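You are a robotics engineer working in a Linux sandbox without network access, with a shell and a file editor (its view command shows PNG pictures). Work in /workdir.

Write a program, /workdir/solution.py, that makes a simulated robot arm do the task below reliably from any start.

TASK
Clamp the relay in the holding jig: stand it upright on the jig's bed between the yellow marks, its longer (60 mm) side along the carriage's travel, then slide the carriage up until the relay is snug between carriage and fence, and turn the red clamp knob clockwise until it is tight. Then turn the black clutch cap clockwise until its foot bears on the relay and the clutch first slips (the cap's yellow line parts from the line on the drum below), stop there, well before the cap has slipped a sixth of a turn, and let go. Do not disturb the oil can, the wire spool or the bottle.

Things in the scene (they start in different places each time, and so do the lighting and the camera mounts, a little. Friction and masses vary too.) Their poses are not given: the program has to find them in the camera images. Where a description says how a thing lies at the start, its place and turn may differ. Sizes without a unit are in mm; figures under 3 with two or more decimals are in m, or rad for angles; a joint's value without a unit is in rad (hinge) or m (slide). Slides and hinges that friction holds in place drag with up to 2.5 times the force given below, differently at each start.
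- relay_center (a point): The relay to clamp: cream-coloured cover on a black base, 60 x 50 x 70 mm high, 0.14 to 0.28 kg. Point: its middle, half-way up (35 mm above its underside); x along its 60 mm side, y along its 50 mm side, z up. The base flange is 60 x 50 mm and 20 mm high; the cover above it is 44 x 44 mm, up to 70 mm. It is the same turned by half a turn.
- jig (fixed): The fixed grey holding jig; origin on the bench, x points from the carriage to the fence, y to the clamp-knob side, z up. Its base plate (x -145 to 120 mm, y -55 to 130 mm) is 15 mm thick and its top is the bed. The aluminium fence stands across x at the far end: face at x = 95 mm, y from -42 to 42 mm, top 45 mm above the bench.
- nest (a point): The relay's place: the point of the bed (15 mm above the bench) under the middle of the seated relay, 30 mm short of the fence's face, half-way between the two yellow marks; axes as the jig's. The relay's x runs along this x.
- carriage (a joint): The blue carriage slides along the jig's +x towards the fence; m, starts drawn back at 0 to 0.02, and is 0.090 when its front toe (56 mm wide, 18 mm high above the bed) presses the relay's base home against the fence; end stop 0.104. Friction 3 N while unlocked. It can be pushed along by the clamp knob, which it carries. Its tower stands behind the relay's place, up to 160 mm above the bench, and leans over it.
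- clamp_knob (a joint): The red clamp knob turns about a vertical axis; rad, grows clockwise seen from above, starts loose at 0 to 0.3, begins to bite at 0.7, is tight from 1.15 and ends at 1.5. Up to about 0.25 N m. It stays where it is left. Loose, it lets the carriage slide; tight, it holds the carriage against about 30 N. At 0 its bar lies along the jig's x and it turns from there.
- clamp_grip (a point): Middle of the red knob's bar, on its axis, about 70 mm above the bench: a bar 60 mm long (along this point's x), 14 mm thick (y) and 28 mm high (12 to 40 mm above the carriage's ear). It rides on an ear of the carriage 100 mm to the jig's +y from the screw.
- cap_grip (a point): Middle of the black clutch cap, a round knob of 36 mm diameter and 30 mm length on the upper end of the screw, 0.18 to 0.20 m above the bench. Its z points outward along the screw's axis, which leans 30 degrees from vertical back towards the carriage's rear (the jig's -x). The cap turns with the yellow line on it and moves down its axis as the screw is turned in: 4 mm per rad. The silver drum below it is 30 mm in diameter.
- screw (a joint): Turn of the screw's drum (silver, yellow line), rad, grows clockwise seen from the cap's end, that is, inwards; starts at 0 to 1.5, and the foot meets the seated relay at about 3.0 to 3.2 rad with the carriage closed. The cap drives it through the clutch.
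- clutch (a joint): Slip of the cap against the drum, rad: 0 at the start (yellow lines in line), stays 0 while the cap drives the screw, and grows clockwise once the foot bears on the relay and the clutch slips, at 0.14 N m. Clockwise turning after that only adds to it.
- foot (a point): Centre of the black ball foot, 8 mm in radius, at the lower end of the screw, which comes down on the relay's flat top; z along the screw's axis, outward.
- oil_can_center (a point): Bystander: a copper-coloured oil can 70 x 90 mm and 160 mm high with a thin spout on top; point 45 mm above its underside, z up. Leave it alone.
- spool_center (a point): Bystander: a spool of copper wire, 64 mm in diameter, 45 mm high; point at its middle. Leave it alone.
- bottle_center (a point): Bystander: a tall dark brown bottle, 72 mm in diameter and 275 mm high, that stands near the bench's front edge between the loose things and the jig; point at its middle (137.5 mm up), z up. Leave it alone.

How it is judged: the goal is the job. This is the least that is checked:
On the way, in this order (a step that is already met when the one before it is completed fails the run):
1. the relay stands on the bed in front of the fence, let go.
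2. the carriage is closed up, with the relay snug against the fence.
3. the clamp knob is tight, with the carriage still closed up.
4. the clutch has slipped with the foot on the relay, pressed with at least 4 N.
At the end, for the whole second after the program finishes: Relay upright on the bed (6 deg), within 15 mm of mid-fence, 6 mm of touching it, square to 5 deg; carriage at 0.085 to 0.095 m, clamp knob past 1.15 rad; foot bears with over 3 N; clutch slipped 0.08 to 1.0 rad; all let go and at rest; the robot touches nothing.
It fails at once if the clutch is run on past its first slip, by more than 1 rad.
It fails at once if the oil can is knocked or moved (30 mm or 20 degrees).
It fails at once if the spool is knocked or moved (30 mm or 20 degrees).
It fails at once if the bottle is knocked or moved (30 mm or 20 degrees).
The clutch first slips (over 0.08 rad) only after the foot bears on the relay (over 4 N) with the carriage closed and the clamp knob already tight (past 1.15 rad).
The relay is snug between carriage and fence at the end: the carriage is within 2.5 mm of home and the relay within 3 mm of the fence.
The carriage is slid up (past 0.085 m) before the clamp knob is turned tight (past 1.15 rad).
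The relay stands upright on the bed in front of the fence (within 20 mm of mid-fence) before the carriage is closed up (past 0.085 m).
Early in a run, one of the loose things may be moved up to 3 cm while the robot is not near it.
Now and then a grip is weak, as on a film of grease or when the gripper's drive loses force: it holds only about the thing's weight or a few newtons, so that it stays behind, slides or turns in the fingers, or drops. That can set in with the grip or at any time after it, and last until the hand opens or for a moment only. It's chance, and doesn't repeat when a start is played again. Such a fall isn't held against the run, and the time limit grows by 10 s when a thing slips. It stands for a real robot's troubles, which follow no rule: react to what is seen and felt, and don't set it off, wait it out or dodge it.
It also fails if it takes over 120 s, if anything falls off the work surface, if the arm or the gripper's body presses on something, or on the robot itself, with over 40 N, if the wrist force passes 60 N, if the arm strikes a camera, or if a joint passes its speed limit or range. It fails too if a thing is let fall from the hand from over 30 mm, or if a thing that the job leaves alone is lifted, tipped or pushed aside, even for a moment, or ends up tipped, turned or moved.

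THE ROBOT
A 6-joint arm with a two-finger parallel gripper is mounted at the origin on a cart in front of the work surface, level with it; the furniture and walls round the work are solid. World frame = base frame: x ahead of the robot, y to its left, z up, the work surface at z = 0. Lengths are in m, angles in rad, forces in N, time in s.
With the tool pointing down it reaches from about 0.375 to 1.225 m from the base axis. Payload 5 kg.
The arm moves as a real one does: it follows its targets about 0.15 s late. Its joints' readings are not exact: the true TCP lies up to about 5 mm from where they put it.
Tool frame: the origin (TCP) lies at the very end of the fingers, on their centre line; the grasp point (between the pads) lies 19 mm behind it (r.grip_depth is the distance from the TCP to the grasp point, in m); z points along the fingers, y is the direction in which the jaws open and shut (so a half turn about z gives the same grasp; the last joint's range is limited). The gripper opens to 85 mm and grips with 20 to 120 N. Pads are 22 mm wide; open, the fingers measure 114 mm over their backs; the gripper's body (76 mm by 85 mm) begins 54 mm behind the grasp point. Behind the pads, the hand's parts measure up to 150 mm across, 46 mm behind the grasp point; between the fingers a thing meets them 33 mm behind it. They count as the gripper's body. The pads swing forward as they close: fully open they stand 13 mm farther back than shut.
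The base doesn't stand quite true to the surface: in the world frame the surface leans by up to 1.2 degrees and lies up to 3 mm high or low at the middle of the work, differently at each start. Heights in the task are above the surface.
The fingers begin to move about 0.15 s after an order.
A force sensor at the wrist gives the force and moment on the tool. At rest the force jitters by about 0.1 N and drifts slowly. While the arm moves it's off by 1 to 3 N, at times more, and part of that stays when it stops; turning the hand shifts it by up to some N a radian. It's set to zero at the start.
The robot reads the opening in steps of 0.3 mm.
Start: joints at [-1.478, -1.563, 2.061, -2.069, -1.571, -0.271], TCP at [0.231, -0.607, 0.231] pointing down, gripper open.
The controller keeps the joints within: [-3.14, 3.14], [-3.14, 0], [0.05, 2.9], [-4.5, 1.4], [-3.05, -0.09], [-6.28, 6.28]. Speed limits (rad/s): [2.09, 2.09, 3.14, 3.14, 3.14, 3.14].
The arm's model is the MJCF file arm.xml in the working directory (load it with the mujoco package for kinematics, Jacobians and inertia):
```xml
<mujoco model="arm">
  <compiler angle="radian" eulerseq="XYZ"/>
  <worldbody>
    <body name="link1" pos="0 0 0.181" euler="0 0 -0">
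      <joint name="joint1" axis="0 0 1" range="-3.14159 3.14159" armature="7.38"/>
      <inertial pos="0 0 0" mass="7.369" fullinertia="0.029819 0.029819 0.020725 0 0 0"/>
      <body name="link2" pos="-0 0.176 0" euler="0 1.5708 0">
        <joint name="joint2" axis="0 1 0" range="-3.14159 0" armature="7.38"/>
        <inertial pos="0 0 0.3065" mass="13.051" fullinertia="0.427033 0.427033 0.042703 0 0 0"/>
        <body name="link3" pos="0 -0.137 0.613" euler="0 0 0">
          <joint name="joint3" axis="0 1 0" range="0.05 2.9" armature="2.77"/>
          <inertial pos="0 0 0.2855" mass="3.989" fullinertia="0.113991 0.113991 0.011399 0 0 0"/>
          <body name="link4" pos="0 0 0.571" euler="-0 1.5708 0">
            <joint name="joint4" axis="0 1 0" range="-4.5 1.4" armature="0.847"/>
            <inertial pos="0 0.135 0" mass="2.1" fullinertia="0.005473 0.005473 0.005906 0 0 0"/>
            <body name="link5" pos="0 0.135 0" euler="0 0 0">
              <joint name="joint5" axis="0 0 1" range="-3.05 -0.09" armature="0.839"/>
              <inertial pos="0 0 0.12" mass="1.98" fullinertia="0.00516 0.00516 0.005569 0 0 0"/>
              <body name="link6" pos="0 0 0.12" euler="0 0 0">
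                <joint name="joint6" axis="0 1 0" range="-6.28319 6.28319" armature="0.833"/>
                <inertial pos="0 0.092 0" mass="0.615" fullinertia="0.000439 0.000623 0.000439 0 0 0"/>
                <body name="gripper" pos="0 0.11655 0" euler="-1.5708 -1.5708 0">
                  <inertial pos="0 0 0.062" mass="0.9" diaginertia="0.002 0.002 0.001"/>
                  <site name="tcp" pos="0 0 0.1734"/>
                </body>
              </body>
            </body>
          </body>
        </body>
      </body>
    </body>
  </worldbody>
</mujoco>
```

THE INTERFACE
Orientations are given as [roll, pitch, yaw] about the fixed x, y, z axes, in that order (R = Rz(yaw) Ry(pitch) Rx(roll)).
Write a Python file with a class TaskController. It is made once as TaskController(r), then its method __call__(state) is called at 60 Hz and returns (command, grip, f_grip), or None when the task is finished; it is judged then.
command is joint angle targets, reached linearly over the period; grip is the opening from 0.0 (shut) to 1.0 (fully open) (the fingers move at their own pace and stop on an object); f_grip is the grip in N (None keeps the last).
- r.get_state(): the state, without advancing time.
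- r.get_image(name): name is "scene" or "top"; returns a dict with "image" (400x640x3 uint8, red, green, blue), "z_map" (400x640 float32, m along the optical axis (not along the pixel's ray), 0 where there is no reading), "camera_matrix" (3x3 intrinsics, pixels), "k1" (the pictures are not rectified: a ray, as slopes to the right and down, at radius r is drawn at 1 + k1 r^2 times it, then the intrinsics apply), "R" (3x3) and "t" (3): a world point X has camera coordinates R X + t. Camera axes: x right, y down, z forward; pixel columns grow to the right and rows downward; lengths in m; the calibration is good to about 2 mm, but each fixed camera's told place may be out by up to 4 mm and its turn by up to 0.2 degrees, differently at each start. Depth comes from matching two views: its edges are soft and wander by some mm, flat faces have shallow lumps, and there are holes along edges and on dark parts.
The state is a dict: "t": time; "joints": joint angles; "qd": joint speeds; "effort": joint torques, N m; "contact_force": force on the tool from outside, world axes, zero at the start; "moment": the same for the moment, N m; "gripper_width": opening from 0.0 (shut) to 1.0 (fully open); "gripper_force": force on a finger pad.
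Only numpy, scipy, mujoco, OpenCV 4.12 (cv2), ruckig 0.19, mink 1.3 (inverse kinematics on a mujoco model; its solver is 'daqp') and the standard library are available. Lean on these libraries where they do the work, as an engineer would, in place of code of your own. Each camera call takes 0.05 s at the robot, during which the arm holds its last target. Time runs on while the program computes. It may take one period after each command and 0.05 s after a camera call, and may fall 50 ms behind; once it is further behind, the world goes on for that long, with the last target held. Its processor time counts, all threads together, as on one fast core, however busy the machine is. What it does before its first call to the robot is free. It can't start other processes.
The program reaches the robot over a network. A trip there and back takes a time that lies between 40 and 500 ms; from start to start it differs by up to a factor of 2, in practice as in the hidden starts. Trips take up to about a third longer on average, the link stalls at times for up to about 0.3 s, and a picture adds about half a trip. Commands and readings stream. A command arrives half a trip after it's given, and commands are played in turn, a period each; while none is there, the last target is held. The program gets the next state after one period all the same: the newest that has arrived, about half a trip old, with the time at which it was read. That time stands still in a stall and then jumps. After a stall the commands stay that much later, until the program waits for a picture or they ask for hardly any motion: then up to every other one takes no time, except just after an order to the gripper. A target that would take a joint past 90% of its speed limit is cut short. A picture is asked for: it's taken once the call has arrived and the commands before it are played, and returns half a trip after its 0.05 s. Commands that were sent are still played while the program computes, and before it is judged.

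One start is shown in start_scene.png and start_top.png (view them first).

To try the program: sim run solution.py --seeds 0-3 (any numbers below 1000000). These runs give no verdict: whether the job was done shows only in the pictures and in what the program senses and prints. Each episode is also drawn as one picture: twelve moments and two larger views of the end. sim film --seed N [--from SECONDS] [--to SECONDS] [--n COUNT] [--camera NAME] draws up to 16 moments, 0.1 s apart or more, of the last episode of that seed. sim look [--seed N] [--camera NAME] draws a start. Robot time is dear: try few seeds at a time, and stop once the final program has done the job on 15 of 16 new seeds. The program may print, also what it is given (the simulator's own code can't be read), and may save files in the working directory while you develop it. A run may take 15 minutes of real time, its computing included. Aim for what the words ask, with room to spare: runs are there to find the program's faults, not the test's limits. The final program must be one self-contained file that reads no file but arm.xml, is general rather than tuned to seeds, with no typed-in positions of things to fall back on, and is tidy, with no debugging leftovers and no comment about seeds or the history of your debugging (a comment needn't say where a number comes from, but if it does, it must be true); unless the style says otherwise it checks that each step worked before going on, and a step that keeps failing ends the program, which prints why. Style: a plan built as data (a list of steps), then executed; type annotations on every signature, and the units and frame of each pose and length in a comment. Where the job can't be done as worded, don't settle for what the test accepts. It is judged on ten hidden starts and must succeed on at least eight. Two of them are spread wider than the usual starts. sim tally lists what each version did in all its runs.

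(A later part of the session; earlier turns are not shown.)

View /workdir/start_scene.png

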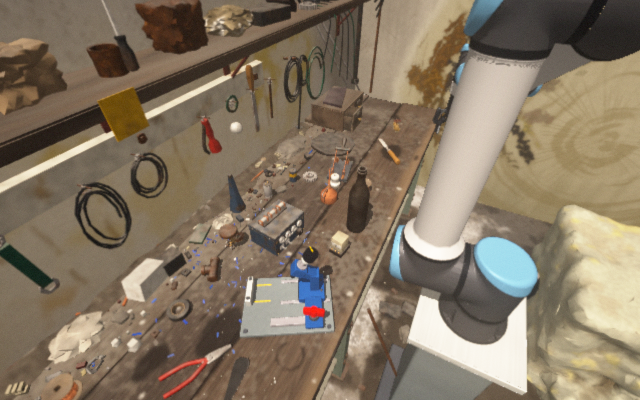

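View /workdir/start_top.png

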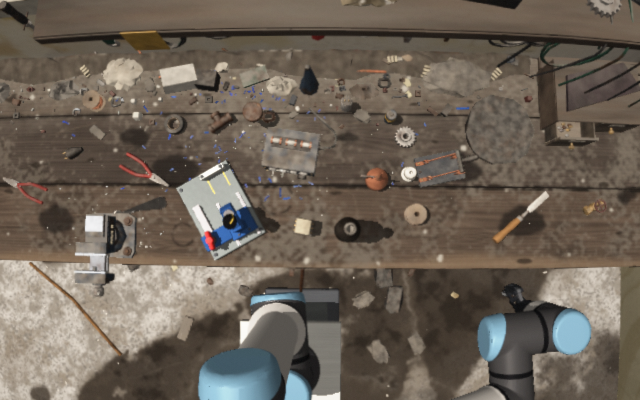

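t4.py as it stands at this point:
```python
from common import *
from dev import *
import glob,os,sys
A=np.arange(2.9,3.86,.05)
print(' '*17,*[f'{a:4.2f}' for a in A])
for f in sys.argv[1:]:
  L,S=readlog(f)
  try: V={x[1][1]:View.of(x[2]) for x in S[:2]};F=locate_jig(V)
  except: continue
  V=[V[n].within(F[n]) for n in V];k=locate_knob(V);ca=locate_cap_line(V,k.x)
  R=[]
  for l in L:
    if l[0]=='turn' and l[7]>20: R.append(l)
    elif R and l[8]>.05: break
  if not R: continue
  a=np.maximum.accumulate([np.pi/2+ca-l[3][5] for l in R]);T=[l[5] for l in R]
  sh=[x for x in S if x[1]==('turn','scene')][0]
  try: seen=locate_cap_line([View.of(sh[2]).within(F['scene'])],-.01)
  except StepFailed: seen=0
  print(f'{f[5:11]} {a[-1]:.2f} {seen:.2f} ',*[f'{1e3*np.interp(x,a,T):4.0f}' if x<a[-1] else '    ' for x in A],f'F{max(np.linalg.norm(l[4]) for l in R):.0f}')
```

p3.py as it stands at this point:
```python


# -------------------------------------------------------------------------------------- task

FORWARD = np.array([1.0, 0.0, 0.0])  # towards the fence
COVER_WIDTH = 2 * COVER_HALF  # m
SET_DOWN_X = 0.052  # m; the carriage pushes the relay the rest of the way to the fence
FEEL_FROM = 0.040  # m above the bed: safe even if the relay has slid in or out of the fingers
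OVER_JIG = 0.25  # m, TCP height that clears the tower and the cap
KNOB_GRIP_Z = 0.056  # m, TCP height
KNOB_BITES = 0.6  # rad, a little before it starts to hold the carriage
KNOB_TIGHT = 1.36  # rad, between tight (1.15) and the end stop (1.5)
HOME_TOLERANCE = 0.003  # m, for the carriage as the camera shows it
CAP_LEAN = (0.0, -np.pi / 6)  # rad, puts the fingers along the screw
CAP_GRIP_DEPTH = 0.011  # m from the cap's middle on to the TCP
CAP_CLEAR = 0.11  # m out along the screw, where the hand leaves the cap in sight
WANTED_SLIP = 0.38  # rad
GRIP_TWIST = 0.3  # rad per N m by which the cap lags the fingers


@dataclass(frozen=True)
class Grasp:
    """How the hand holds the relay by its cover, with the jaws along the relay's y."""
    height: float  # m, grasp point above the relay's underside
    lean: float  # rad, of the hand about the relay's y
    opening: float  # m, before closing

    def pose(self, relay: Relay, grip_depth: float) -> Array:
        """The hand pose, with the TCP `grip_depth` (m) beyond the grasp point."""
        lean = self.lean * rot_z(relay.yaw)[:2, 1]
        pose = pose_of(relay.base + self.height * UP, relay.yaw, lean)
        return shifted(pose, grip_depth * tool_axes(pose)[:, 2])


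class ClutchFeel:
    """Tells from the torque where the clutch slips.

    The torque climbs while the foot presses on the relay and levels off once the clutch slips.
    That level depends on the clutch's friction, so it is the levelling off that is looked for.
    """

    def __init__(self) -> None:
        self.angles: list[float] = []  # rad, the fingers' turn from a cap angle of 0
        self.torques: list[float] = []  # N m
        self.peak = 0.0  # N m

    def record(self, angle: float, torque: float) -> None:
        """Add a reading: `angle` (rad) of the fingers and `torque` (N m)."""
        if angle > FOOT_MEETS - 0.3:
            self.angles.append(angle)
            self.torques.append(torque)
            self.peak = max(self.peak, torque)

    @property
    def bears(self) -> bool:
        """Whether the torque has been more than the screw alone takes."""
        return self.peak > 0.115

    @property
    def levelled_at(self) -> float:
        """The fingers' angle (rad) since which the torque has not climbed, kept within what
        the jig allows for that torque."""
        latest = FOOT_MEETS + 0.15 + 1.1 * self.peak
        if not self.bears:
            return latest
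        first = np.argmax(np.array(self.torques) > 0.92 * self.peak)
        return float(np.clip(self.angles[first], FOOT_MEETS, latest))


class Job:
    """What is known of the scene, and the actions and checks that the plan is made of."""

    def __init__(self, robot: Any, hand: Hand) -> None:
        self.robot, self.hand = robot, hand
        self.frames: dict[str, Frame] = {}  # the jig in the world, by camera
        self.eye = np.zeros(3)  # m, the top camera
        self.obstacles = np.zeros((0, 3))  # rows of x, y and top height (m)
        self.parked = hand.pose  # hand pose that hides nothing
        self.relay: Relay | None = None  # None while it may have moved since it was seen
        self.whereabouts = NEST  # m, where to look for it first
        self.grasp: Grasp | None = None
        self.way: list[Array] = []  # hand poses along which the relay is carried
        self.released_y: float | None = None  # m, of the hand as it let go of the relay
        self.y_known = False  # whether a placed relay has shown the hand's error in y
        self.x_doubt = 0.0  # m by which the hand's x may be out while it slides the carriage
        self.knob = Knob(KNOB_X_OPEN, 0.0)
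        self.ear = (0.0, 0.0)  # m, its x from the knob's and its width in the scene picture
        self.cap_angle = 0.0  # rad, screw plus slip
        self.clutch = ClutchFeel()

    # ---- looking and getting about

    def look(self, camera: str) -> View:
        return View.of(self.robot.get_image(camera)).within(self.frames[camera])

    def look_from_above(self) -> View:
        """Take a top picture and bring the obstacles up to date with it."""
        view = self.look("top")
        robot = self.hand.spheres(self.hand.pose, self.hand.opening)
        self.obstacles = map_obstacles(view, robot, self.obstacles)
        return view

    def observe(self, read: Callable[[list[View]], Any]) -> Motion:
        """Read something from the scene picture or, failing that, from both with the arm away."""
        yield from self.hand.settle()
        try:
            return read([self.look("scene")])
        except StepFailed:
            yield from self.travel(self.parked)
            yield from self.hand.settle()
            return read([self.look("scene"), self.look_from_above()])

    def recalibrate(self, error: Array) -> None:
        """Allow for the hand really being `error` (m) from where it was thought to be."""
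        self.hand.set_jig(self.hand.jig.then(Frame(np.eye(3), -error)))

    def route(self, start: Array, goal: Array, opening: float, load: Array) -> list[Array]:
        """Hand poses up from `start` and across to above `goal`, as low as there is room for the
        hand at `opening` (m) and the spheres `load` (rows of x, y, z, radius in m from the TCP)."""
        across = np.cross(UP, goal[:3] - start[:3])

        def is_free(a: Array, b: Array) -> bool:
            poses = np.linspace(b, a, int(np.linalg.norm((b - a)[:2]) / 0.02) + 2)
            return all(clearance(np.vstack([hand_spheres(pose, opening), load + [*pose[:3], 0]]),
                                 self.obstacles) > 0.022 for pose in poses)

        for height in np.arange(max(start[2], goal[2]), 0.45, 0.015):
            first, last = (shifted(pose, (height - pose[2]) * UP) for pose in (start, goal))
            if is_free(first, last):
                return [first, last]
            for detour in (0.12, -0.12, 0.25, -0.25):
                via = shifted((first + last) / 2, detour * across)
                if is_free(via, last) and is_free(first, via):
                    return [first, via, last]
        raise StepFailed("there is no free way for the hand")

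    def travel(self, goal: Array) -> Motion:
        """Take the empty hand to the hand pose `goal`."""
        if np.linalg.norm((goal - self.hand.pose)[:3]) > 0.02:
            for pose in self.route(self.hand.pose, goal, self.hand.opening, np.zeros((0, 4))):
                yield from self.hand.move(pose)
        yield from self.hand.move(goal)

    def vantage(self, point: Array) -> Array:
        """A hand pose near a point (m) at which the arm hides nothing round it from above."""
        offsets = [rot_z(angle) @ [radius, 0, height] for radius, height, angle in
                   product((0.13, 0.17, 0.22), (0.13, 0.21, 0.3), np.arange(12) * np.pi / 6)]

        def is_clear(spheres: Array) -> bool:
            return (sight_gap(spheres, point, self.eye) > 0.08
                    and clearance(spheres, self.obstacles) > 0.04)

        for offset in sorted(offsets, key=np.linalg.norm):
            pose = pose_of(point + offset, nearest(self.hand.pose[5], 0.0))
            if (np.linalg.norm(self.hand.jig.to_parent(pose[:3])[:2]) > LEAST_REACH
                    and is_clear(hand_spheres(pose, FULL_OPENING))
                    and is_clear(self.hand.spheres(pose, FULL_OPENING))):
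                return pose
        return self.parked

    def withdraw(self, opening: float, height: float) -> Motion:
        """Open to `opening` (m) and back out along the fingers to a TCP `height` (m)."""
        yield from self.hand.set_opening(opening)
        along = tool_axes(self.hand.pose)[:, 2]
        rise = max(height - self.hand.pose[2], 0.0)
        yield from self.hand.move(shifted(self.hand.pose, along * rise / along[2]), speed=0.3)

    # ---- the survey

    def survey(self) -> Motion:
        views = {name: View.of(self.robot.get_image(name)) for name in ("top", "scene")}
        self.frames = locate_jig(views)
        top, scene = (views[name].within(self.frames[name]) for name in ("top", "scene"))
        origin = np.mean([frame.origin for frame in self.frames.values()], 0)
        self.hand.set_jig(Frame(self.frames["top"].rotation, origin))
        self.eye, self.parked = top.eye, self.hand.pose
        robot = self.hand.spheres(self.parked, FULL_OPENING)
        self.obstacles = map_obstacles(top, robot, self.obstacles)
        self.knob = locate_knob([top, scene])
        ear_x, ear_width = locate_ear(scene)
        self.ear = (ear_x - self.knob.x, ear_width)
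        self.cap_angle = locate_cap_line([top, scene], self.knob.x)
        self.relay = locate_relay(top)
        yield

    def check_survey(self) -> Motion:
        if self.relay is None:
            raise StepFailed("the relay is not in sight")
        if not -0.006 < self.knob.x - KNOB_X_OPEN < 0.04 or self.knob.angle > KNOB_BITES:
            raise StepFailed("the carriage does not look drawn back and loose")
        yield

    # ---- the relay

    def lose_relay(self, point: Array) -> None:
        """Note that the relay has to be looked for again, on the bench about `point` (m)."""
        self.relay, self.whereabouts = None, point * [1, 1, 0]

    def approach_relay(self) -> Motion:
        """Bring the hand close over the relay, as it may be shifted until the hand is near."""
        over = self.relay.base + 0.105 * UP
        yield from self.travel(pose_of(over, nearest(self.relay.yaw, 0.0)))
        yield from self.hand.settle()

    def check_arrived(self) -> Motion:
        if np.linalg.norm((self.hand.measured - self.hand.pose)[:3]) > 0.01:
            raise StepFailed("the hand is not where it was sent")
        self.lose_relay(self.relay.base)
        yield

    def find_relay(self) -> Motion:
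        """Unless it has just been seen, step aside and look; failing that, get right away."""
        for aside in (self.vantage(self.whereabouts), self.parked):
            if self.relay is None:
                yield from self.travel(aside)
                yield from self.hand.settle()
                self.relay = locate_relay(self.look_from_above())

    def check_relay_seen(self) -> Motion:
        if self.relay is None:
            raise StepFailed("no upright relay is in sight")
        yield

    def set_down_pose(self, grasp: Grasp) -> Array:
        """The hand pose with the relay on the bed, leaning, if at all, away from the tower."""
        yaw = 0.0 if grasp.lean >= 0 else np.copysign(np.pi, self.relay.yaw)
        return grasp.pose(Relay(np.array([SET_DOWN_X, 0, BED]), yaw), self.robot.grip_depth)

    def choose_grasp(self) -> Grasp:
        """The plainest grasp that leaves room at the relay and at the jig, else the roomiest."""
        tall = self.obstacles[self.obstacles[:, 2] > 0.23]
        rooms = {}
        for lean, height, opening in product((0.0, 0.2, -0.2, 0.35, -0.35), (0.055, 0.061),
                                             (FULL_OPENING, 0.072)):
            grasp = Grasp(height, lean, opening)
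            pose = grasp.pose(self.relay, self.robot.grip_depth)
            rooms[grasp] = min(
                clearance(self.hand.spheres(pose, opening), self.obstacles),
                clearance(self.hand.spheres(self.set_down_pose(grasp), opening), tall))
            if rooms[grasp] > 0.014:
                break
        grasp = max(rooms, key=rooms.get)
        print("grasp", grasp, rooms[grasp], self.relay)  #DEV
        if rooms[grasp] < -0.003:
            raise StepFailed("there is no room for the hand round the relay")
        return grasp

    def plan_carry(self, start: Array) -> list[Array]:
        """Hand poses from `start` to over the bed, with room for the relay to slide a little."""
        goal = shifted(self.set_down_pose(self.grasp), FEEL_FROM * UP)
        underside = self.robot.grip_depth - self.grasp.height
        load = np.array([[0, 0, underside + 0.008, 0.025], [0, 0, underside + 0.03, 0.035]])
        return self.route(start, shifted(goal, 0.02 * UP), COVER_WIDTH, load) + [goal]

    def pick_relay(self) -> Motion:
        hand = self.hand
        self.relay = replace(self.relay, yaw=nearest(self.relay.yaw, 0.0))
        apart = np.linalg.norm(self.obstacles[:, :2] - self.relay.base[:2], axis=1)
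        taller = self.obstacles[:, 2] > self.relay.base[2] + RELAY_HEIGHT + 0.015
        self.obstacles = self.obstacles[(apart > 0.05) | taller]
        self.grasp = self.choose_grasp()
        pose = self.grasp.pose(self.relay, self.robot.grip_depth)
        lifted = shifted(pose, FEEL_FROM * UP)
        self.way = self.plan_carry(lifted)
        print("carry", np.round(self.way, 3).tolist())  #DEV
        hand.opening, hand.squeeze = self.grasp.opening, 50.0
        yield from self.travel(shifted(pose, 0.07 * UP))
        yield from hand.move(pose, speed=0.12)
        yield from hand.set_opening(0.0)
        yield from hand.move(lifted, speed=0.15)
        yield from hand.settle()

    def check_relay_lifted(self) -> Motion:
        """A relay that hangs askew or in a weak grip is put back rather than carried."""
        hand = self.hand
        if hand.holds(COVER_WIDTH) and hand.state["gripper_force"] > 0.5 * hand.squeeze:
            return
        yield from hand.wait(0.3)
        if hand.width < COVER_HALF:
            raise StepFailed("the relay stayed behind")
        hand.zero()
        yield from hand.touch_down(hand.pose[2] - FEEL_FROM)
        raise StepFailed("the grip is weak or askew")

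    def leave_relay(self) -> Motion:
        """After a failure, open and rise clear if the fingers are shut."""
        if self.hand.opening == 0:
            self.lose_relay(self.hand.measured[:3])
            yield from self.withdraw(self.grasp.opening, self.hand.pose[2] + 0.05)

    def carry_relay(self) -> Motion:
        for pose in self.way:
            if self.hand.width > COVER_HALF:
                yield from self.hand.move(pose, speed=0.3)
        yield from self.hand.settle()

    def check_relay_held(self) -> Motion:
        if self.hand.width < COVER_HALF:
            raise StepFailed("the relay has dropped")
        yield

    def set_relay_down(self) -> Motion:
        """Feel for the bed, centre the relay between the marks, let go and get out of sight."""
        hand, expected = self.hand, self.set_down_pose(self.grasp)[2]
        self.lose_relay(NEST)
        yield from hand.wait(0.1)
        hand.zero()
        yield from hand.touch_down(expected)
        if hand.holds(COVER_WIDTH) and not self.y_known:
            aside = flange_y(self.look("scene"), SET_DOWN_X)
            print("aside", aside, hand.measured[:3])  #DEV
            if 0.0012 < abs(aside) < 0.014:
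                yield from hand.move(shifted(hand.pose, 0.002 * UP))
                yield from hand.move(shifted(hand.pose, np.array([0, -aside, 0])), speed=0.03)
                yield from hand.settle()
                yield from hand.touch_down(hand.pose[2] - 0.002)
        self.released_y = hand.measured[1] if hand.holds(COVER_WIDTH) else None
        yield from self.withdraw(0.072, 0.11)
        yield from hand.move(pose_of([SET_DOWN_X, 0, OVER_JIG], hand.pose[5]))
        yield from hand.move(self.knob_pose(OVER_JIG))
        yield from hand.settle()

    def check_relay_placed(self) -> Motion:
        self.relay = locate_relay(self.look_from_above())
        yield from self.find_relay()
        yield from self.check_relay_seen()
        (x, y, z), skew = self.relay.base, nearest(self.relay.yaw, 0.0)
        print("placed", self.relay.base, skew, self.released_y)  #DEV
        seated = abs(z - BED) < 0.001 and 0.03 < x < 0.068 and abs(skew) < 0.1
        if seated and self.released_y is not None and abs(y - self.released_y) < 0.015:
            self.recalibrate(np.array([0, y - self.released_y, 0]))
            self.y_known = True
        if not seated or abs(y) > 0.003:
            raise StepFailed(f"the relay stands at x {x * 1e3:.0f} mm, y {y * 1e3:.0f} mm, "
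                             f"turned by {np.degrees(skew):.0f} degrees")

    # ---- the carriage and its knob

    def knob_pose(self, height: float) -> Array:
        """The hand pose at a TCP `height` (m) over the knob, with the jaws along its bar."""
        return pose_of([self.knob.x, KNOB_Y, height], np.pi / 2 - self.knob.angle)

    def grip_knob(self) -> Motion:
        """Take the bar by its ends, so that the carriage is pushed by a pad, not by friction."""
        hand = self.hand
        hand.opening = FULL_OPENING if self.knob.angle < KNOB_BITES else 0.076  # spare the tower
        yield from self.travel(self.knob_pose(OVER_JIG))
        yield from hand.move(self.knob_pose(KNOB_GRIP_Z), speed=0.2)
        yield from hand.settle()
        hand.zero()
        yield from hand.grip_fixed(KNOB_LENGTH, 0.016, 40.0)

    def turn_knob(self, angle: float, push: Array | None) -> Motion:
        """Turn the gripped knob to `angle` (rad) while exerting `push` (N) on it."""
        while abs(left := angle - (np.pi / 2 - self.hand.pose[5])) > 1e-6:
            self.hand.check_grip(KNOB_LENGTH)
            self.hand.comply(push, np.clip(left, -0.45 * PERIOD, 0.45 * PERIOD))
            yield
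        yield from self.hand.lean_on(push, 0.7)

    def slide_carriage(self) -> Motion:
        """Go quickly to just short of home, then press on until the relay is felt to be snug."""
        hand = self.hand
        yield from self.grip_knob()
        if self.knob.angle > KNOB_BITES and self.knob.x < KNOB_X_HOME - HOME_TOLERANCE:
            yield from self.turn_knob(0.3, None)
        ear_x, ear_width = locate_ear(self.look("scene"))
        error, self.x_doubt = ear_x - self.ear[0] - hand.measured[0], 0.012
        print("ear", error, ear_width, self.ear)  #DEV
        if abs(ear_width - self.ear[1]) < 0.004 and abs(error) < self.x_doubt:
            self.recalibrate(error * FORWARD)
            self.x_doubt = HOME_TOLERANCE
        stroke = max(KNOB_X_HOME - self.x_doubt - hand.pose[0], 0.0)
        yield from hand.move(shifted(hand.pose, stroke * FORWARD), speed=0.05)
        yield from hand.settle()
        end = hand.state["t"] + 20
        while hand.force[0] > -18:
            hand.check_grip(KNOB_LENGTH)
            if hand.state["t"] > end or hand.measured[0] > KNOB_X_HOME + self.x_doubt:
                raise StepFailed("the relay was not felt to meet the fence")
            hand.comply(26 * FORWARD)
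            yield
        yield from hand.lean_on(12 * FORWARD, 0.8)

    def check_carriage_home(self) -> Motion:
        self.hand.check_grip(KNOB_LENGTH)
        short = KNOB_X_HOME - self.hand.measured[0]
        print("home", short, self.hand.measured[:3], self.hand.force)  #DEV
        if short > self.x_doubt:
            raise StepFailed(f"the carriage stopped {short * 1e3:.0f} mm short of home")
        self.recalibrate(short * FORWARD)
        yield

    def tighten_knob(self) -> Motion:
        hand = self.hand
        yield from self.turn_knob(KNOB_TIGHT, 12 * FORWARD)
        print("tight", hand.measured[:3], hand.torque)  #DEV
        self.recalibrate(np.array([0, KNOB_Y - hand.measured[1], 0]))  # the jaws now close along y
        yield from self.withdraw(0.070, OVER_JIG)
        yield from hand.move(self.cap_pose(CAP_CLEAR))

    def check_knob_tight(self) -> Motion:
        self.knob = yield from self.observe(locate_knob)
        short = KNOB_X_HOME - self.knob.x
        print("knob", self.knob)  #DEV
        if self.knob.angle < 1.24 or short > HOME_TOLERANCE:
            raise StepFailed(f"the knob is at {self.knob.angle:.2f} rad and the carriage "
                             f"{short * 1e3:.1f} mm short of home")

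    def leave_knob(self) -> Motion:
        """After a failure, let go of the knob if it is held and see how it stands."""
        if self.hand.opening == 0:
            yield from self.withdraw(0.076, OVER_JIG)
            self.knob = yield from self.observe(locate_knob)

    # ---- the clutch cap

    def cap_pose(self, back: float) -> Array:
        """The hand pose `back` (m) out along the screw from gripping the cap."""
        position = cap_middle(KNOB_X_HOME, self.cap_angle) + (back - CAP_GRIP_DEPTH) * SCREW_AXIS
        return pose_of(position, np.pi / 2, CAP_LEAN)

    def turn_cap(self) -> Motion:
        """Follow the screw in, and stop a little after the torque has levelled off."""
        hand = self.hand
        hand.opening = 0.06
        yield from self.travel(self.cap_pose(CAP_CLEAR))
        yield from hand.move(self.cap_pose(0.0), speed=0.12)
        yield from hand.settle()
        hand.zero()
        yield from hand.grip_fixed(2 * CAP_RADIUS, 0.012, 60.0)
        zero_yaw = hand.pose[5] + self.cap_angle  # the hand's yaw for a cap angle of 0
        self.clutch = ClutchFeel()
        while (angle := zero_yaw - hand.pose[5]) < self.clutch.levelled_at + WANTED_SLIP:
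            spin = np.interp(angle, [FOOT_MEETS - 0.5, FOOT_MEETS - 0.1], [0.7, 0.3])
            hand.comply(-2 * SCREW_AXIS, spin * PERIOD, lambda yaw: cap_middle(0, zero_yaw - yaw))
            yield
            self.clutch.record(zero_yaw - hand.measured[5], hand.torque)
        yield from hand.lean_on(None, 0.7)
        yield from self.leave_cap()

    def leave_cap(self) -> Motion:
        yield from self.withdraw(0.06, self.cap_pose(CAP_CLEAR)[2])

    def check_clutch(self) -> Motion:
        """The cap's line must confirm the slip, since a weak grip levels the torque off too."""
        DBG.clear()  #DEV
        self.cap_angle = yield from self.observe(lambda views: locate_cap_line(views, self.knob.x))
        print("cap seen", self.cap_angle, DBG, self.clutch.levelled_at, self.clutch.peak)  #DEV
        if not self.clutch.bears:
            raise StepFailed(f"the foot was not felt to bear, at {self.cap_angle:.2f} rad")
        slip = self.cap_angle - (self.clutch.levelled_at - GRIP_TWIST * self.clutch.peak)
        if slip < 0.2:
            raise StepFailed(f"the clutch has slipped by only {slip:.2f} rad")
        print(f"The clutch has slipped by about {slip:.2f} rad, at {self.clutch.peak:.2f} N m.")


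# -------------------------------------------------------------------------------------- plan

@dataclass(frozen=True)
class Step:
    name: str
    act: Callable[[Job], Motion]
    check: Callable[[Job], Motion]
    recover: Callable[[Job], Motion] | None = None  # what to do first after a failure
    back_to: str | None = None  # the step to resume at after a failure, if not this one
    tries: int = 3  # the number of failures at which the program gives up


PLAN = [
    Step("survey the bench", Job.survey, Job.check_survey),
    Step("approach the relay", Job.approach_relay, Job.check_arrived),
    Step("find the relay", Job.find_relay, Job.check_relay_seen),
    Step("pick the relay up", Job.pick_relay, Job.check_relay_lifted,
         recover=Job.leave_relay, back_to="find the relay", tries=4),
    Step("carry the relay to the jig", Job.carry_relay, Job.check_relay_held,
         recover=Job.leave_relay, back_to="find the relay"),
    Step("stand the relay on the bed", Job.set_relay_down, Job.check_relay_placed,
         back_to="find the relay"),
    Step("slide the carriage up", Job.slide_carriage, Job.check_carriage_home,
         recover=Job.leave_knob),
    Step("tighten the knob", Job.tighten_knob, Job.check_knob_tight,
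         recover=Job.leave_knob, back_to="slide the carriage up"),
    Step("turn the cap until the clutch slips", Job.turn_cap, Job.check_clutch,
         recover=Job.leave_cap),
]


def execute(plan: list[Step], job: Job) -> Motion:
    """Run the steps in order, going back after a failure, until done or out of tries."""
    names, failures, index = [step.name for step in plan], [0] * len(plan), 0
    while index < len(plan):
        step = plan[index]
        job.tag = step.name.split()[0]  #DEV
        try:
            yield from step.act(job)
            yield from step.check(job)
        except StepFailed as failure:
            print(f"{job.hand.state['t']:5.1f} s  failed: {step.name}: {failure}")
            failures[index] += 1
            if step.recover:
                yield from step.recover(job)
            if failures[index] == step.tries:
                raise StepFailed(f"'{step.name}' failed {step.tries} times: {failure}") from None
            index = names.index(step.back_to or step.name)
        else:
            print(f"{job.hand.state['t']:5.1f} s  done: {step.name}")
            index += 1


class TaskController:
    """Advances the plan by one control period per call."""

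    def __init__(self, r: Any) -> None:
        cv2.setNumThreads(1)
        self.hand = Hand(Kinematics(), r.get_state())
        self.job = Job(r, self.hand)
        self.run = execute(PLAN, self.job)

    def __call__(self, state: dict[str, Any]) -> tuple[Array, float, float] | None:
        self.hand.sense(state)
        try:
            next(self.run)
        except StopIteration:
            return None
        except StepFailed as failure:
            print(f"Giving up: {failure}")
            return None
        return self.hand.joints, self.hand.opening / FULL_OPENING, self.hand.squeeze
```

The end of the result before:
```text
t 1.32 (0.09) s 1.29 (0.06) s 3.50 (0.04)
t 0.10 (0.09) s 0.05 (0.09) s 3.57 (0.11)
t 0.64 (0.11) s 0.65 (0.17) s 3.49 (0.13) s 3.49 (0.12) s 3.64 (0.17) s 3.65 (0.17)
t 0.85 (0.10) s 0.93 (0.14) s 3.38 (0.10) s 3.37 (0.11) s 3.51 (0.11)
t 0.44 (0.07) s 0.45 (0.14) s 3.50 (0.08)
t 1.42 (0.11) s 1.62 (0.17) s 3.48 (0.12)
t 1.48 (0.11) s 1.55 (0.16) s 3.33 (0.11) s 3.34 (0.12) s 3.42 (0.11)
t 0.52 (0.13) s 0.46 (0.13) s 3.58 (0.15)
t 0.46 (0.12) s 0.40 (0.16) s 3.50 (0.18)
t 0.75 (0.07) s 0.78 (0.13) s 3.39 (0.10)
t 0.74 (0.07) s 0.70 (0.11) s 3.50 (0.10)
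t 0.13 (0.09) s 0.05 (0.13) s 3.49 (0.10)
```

```bash
cd /workdir; python - <<'E'
s=open('p3.py').read()
s=s.replace('''        for aside in (self.vantage(self.whereabouts), self.parked):
            if self.relay is None:
                yield from self.travel(aside)
''','''        for far in (False, True):
            if self.relay is None:
                yield from self.travel(self.parked if far else self.vantage(self.whereabouts))
''')
open('p3.py','w').write(s)
E
cat p1.py p2.py p3.py tail.py > dev.py; mv data/e* old; sim run dev.py --seeds 13-16 | grep -v -E "drawn|printed|done: (surv|appr|pick|carry|slide|tighten)|tight \[|ear |felt"|cut -c1-170; python t4.py $(ls -tr data/e*)
```

```text
seed 13: ran (65.13 s, 0.42 s of it while the program computed)
  peaks (forces smoothed over 0.04 s; joint_speed as a share of its limit): {'wrist_N': 28.81, 'joint_speed': 0.68}
    data/e346562016.pkl
      7.2 s  done: find the relay
    grasp Grasp(height=0.055, lean=0.0, opening=0.085) 0.020785500129140197 Relay(base=array([-0.0992, -0.4638,  0.    ]), yaw=0.22731912837958496)
    carry [[-0.099, -0.464, 0.126, 0.0, 0.0, 0.227], [-0.079, -0.214, 0.126, 0.0, 0.0, 0.114], [0.052, 0.0, 0.126, 0.0, 0.0, 0.0], [0.052, 0.0, 0.091, 0.0, 0.0, 0.0]]
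    aside 0.0011021517247350931 [ 0.0532 -0.0005  0.0515]
    placed [0.0521 0.0017 0.015 ] 0.017098088654200597 -0.0005218733458767453
     30.8 s  done: stand the relay on the bed
    home -0.00041763405220783013 [-0.0096  0.0997  0.0575] [-14.7678  -1.9585  -2.456 ]
    knob Knob(x=-0.010004541307440159, angle=1.3777591571167598)
    cap seen 3.6983822467077125 [(array([ 3.6984, -0.0001, -0.0003]), 0.13029974506449793)] 3.4747293360767566 0.34366609019038064
    The clutch has slipped by about 0.33 rad, at 0.34 N m.
     63.0 s  done: turn the cap until the clutch slips
seed 14: ran (64.03 s, 0.47 s of it while the program computed)
  peaks (forces smoothed over 0.04 s; joint_speed as a share of its limit): {'wrist_N': 27.1, 'joint_speed': 0.7}
    data/e372206344.pkl
      7.0 s  done: find the relay
    grasp Grasp(height=0.055, lean=-0.2, opening=0.085) 0.03232437307665302 Relay(base=array([-0.2575, -0.1583,  0.    ]), yaw=0.7294556864154366)
    carry [[-0.255, -0.156, 0.187, 0.133, -0.149, 0.729], [-0.064, -0.154, 0.187, 0.067, 0.025, 1.936], [0.048, 0.0, 0.187, 0.0, 0.2, 3.142], [0.048, 0.0, 0.092, 0.0, 0.2
    aside 0.0033440502175567577 [ 0.049  -0.0006  0.0526]
    placed [ 0.0566 -0.0005  0.015 ] -0.010111843442440538 -0.00434867000129903
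     30.9 s  done: stand the relay on the bed
    home -0.0005488892462057297 [-0.0095  0.1004  0.057 ] [-15.4585  -2.6468  -1.9893]
    knob Knob(x=-0.009879098749851187, angle=1.3745939407385717)
    cap seen 3.695588380295522 [(array([ 3.6956,  0.0005, -0.0006]), 0.12255535183235942)] 3.4105607878902946 0.30431395053779225
    The clutch has slipped by about 0.38 rad, at 0.30 N m.
     62.1 s  done: turn the cap until the clutch slips
seed 15: ran (61.65 s, 0.52 s of it while the program computed)
  peaks (forces smoothed over 0.04 s; joint_speed as a share of its limit): {'wrist_N': 26.32, 'joint_speed': 0.66}
    data/e506817861.pkl
      7.8 s  done: find the relay
    grasp Grasp(height=0.055, lean=0.0, opening=0.085) 0.019913795713322843 Relay(base=array([-0.1644, -0.3976,  0.    ]), yaw=0.8513006516008366)
    carry [[-0.164, -0.398, 0.141, 0.0, 0.0, 0.851], [0.052, 0.0, 0.141, 0.0, 0.0, 0.0], [0.052, 0.0, 0.091, 0.0, 0.0, 0.0]]
    aside 0.0016652875290848424 [ 0.0528 -0.0003  0.051 ]
    placed [0.0463 0.0004 0.015 ] 0.028394794439736738 -0.0020329725427522313
     30.5 s  done: stand the relay on the bed
    home 7.742612324160639e-05 [-0.0101  0.0999  0.0583] [-15.0197  -0.8546   0.1645]
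    knob Knob(x=-0.011411837721678518, angle=1.3678322757836718)
    cap seen 3.6591794422766184 [(array([ 3.6592, -0.0006,  0.0003]), 0.14543179527044295)] 3.4733861202297915 0.32343010317936954
    The clutch has slipped by about 0.28 rad, at 0.32 N m.
     59.8 s  done: turn the cap until the clutch slips
seed 16: ran (81.95 s, 0.84 s of it while the program computed)
  peaks (forces smoothed over 0.04 s; joint_speed as a share of its limit): {'wrist_N': 25.19, 'joint_speed': 0.66}
    data/e532118759.pkl
      6.7 s  done: find the relay
    grasp Grasp(height=0.055, lean=0.0, opening=0.085) 0.06789688573402647 Relay(base=array([-0.2783, -0.3766,  0.    ]), yaw=-0.23179844022087567)
    carry [[-0.278, -0.377, 0.186, 0.0, 0.0, -0.232], [-0.158, -0.149, 0.186, 0.0, 0.0, -0.116], [0.052, 0.0, 0.186, 0.0, 0.0, 0.0], [0.052, 0.0, 0.091, 0.0, 0.0, 0.0]]
     11.2 s  failed: pick the relay up: the relay stayed behind
     15.2 s  done: find the relay
    grasp Grasp(height=0.055, lean=0.0, opening=0.085) 0.06652801583141095 Relay(base=array([-0.2775, -0.3726,  0.    ]), yaw=-0.2227403597762434)
    carry [[-0.278, -0.373, 0.186, 0.0, 0.0, -0.223], [-0.157, -0.147, 0.186, 0.0, 0.0, -0.111], [0.052, 0.0, 0.186, 0.0, 0.0, 0.0], [0.052, 0.0, 0.091, 0.0, 0.0, 0.0]]
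     19.6 s  failed: pick the relay up: the relay stayed behind
     23.5 s  done: find the relay
    grasp Grasp(height=0.055, lean=0.0, opening=0.085) 0.0676541797532267 Relay(base=array([-0.277 , -0.3689,  0.    ]), yaw=-0.2183274059345426)
    carry [[-0.277, -0.369, 0.186, 0.0, 0.0, -0.218], [0.052, 0.0, 0.186, 0.0, 0.0, 0.0], [0.052, 0.0, 0.091, 0.0, 0.0, 0.0]]
    aside 0.0019425557186960067 [ 0.0532 -0.0005  0.0518]
    placed [0.0526 0.0007 0.015 ] 0.007965004579308757 -0.0026601614508723966
     48.3 s  done: stand the relay on the bed
    home -0.00016560537364943007 [-0.0098  0.0998  0.0573] [-14.8189  -1.732   -1.4457]
    knob Knob(x=-0.011321019088882377, angle=1.3395413108008278)
    cap seen 3.6971972666862816 [(array([ 3.6972, -0.0005,  0.0009]), 0.10779043569545)] 3.342992995073673 0.1920098634934763
    The clutch has slipped by about 0.41 rad, at 0.19 N m.
     80.0 s  done: turn the cap until the clutch slips
4 run
                  2.90 2.95 3.00 3.05 3.10 3.15 3.20 3.25 3.30 3.35 3.40 3.45 3.50 3.55 3.60 3.65 3.70 3.75 3.80 3.85
e50681 3.86 3.60    34   31   32   31   34   47   85  121  153  198  235  276  314  323  318  315  318  318  320  315 F22
e37220 3.80 3.70    51   50   51   49   53   73  109  143  187  233  273  303  303  301  300  300  302  296           F20
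e34656 3.86 3.70    67   70   66   67   65   89  111  150  183  218  260  303  338  341  343  340  337  339  340  338 F28
e53211 3.73 3.67    10    5    5    5    7   38   60  106  148  184  188  187  186  186  188  185  184                F17
```

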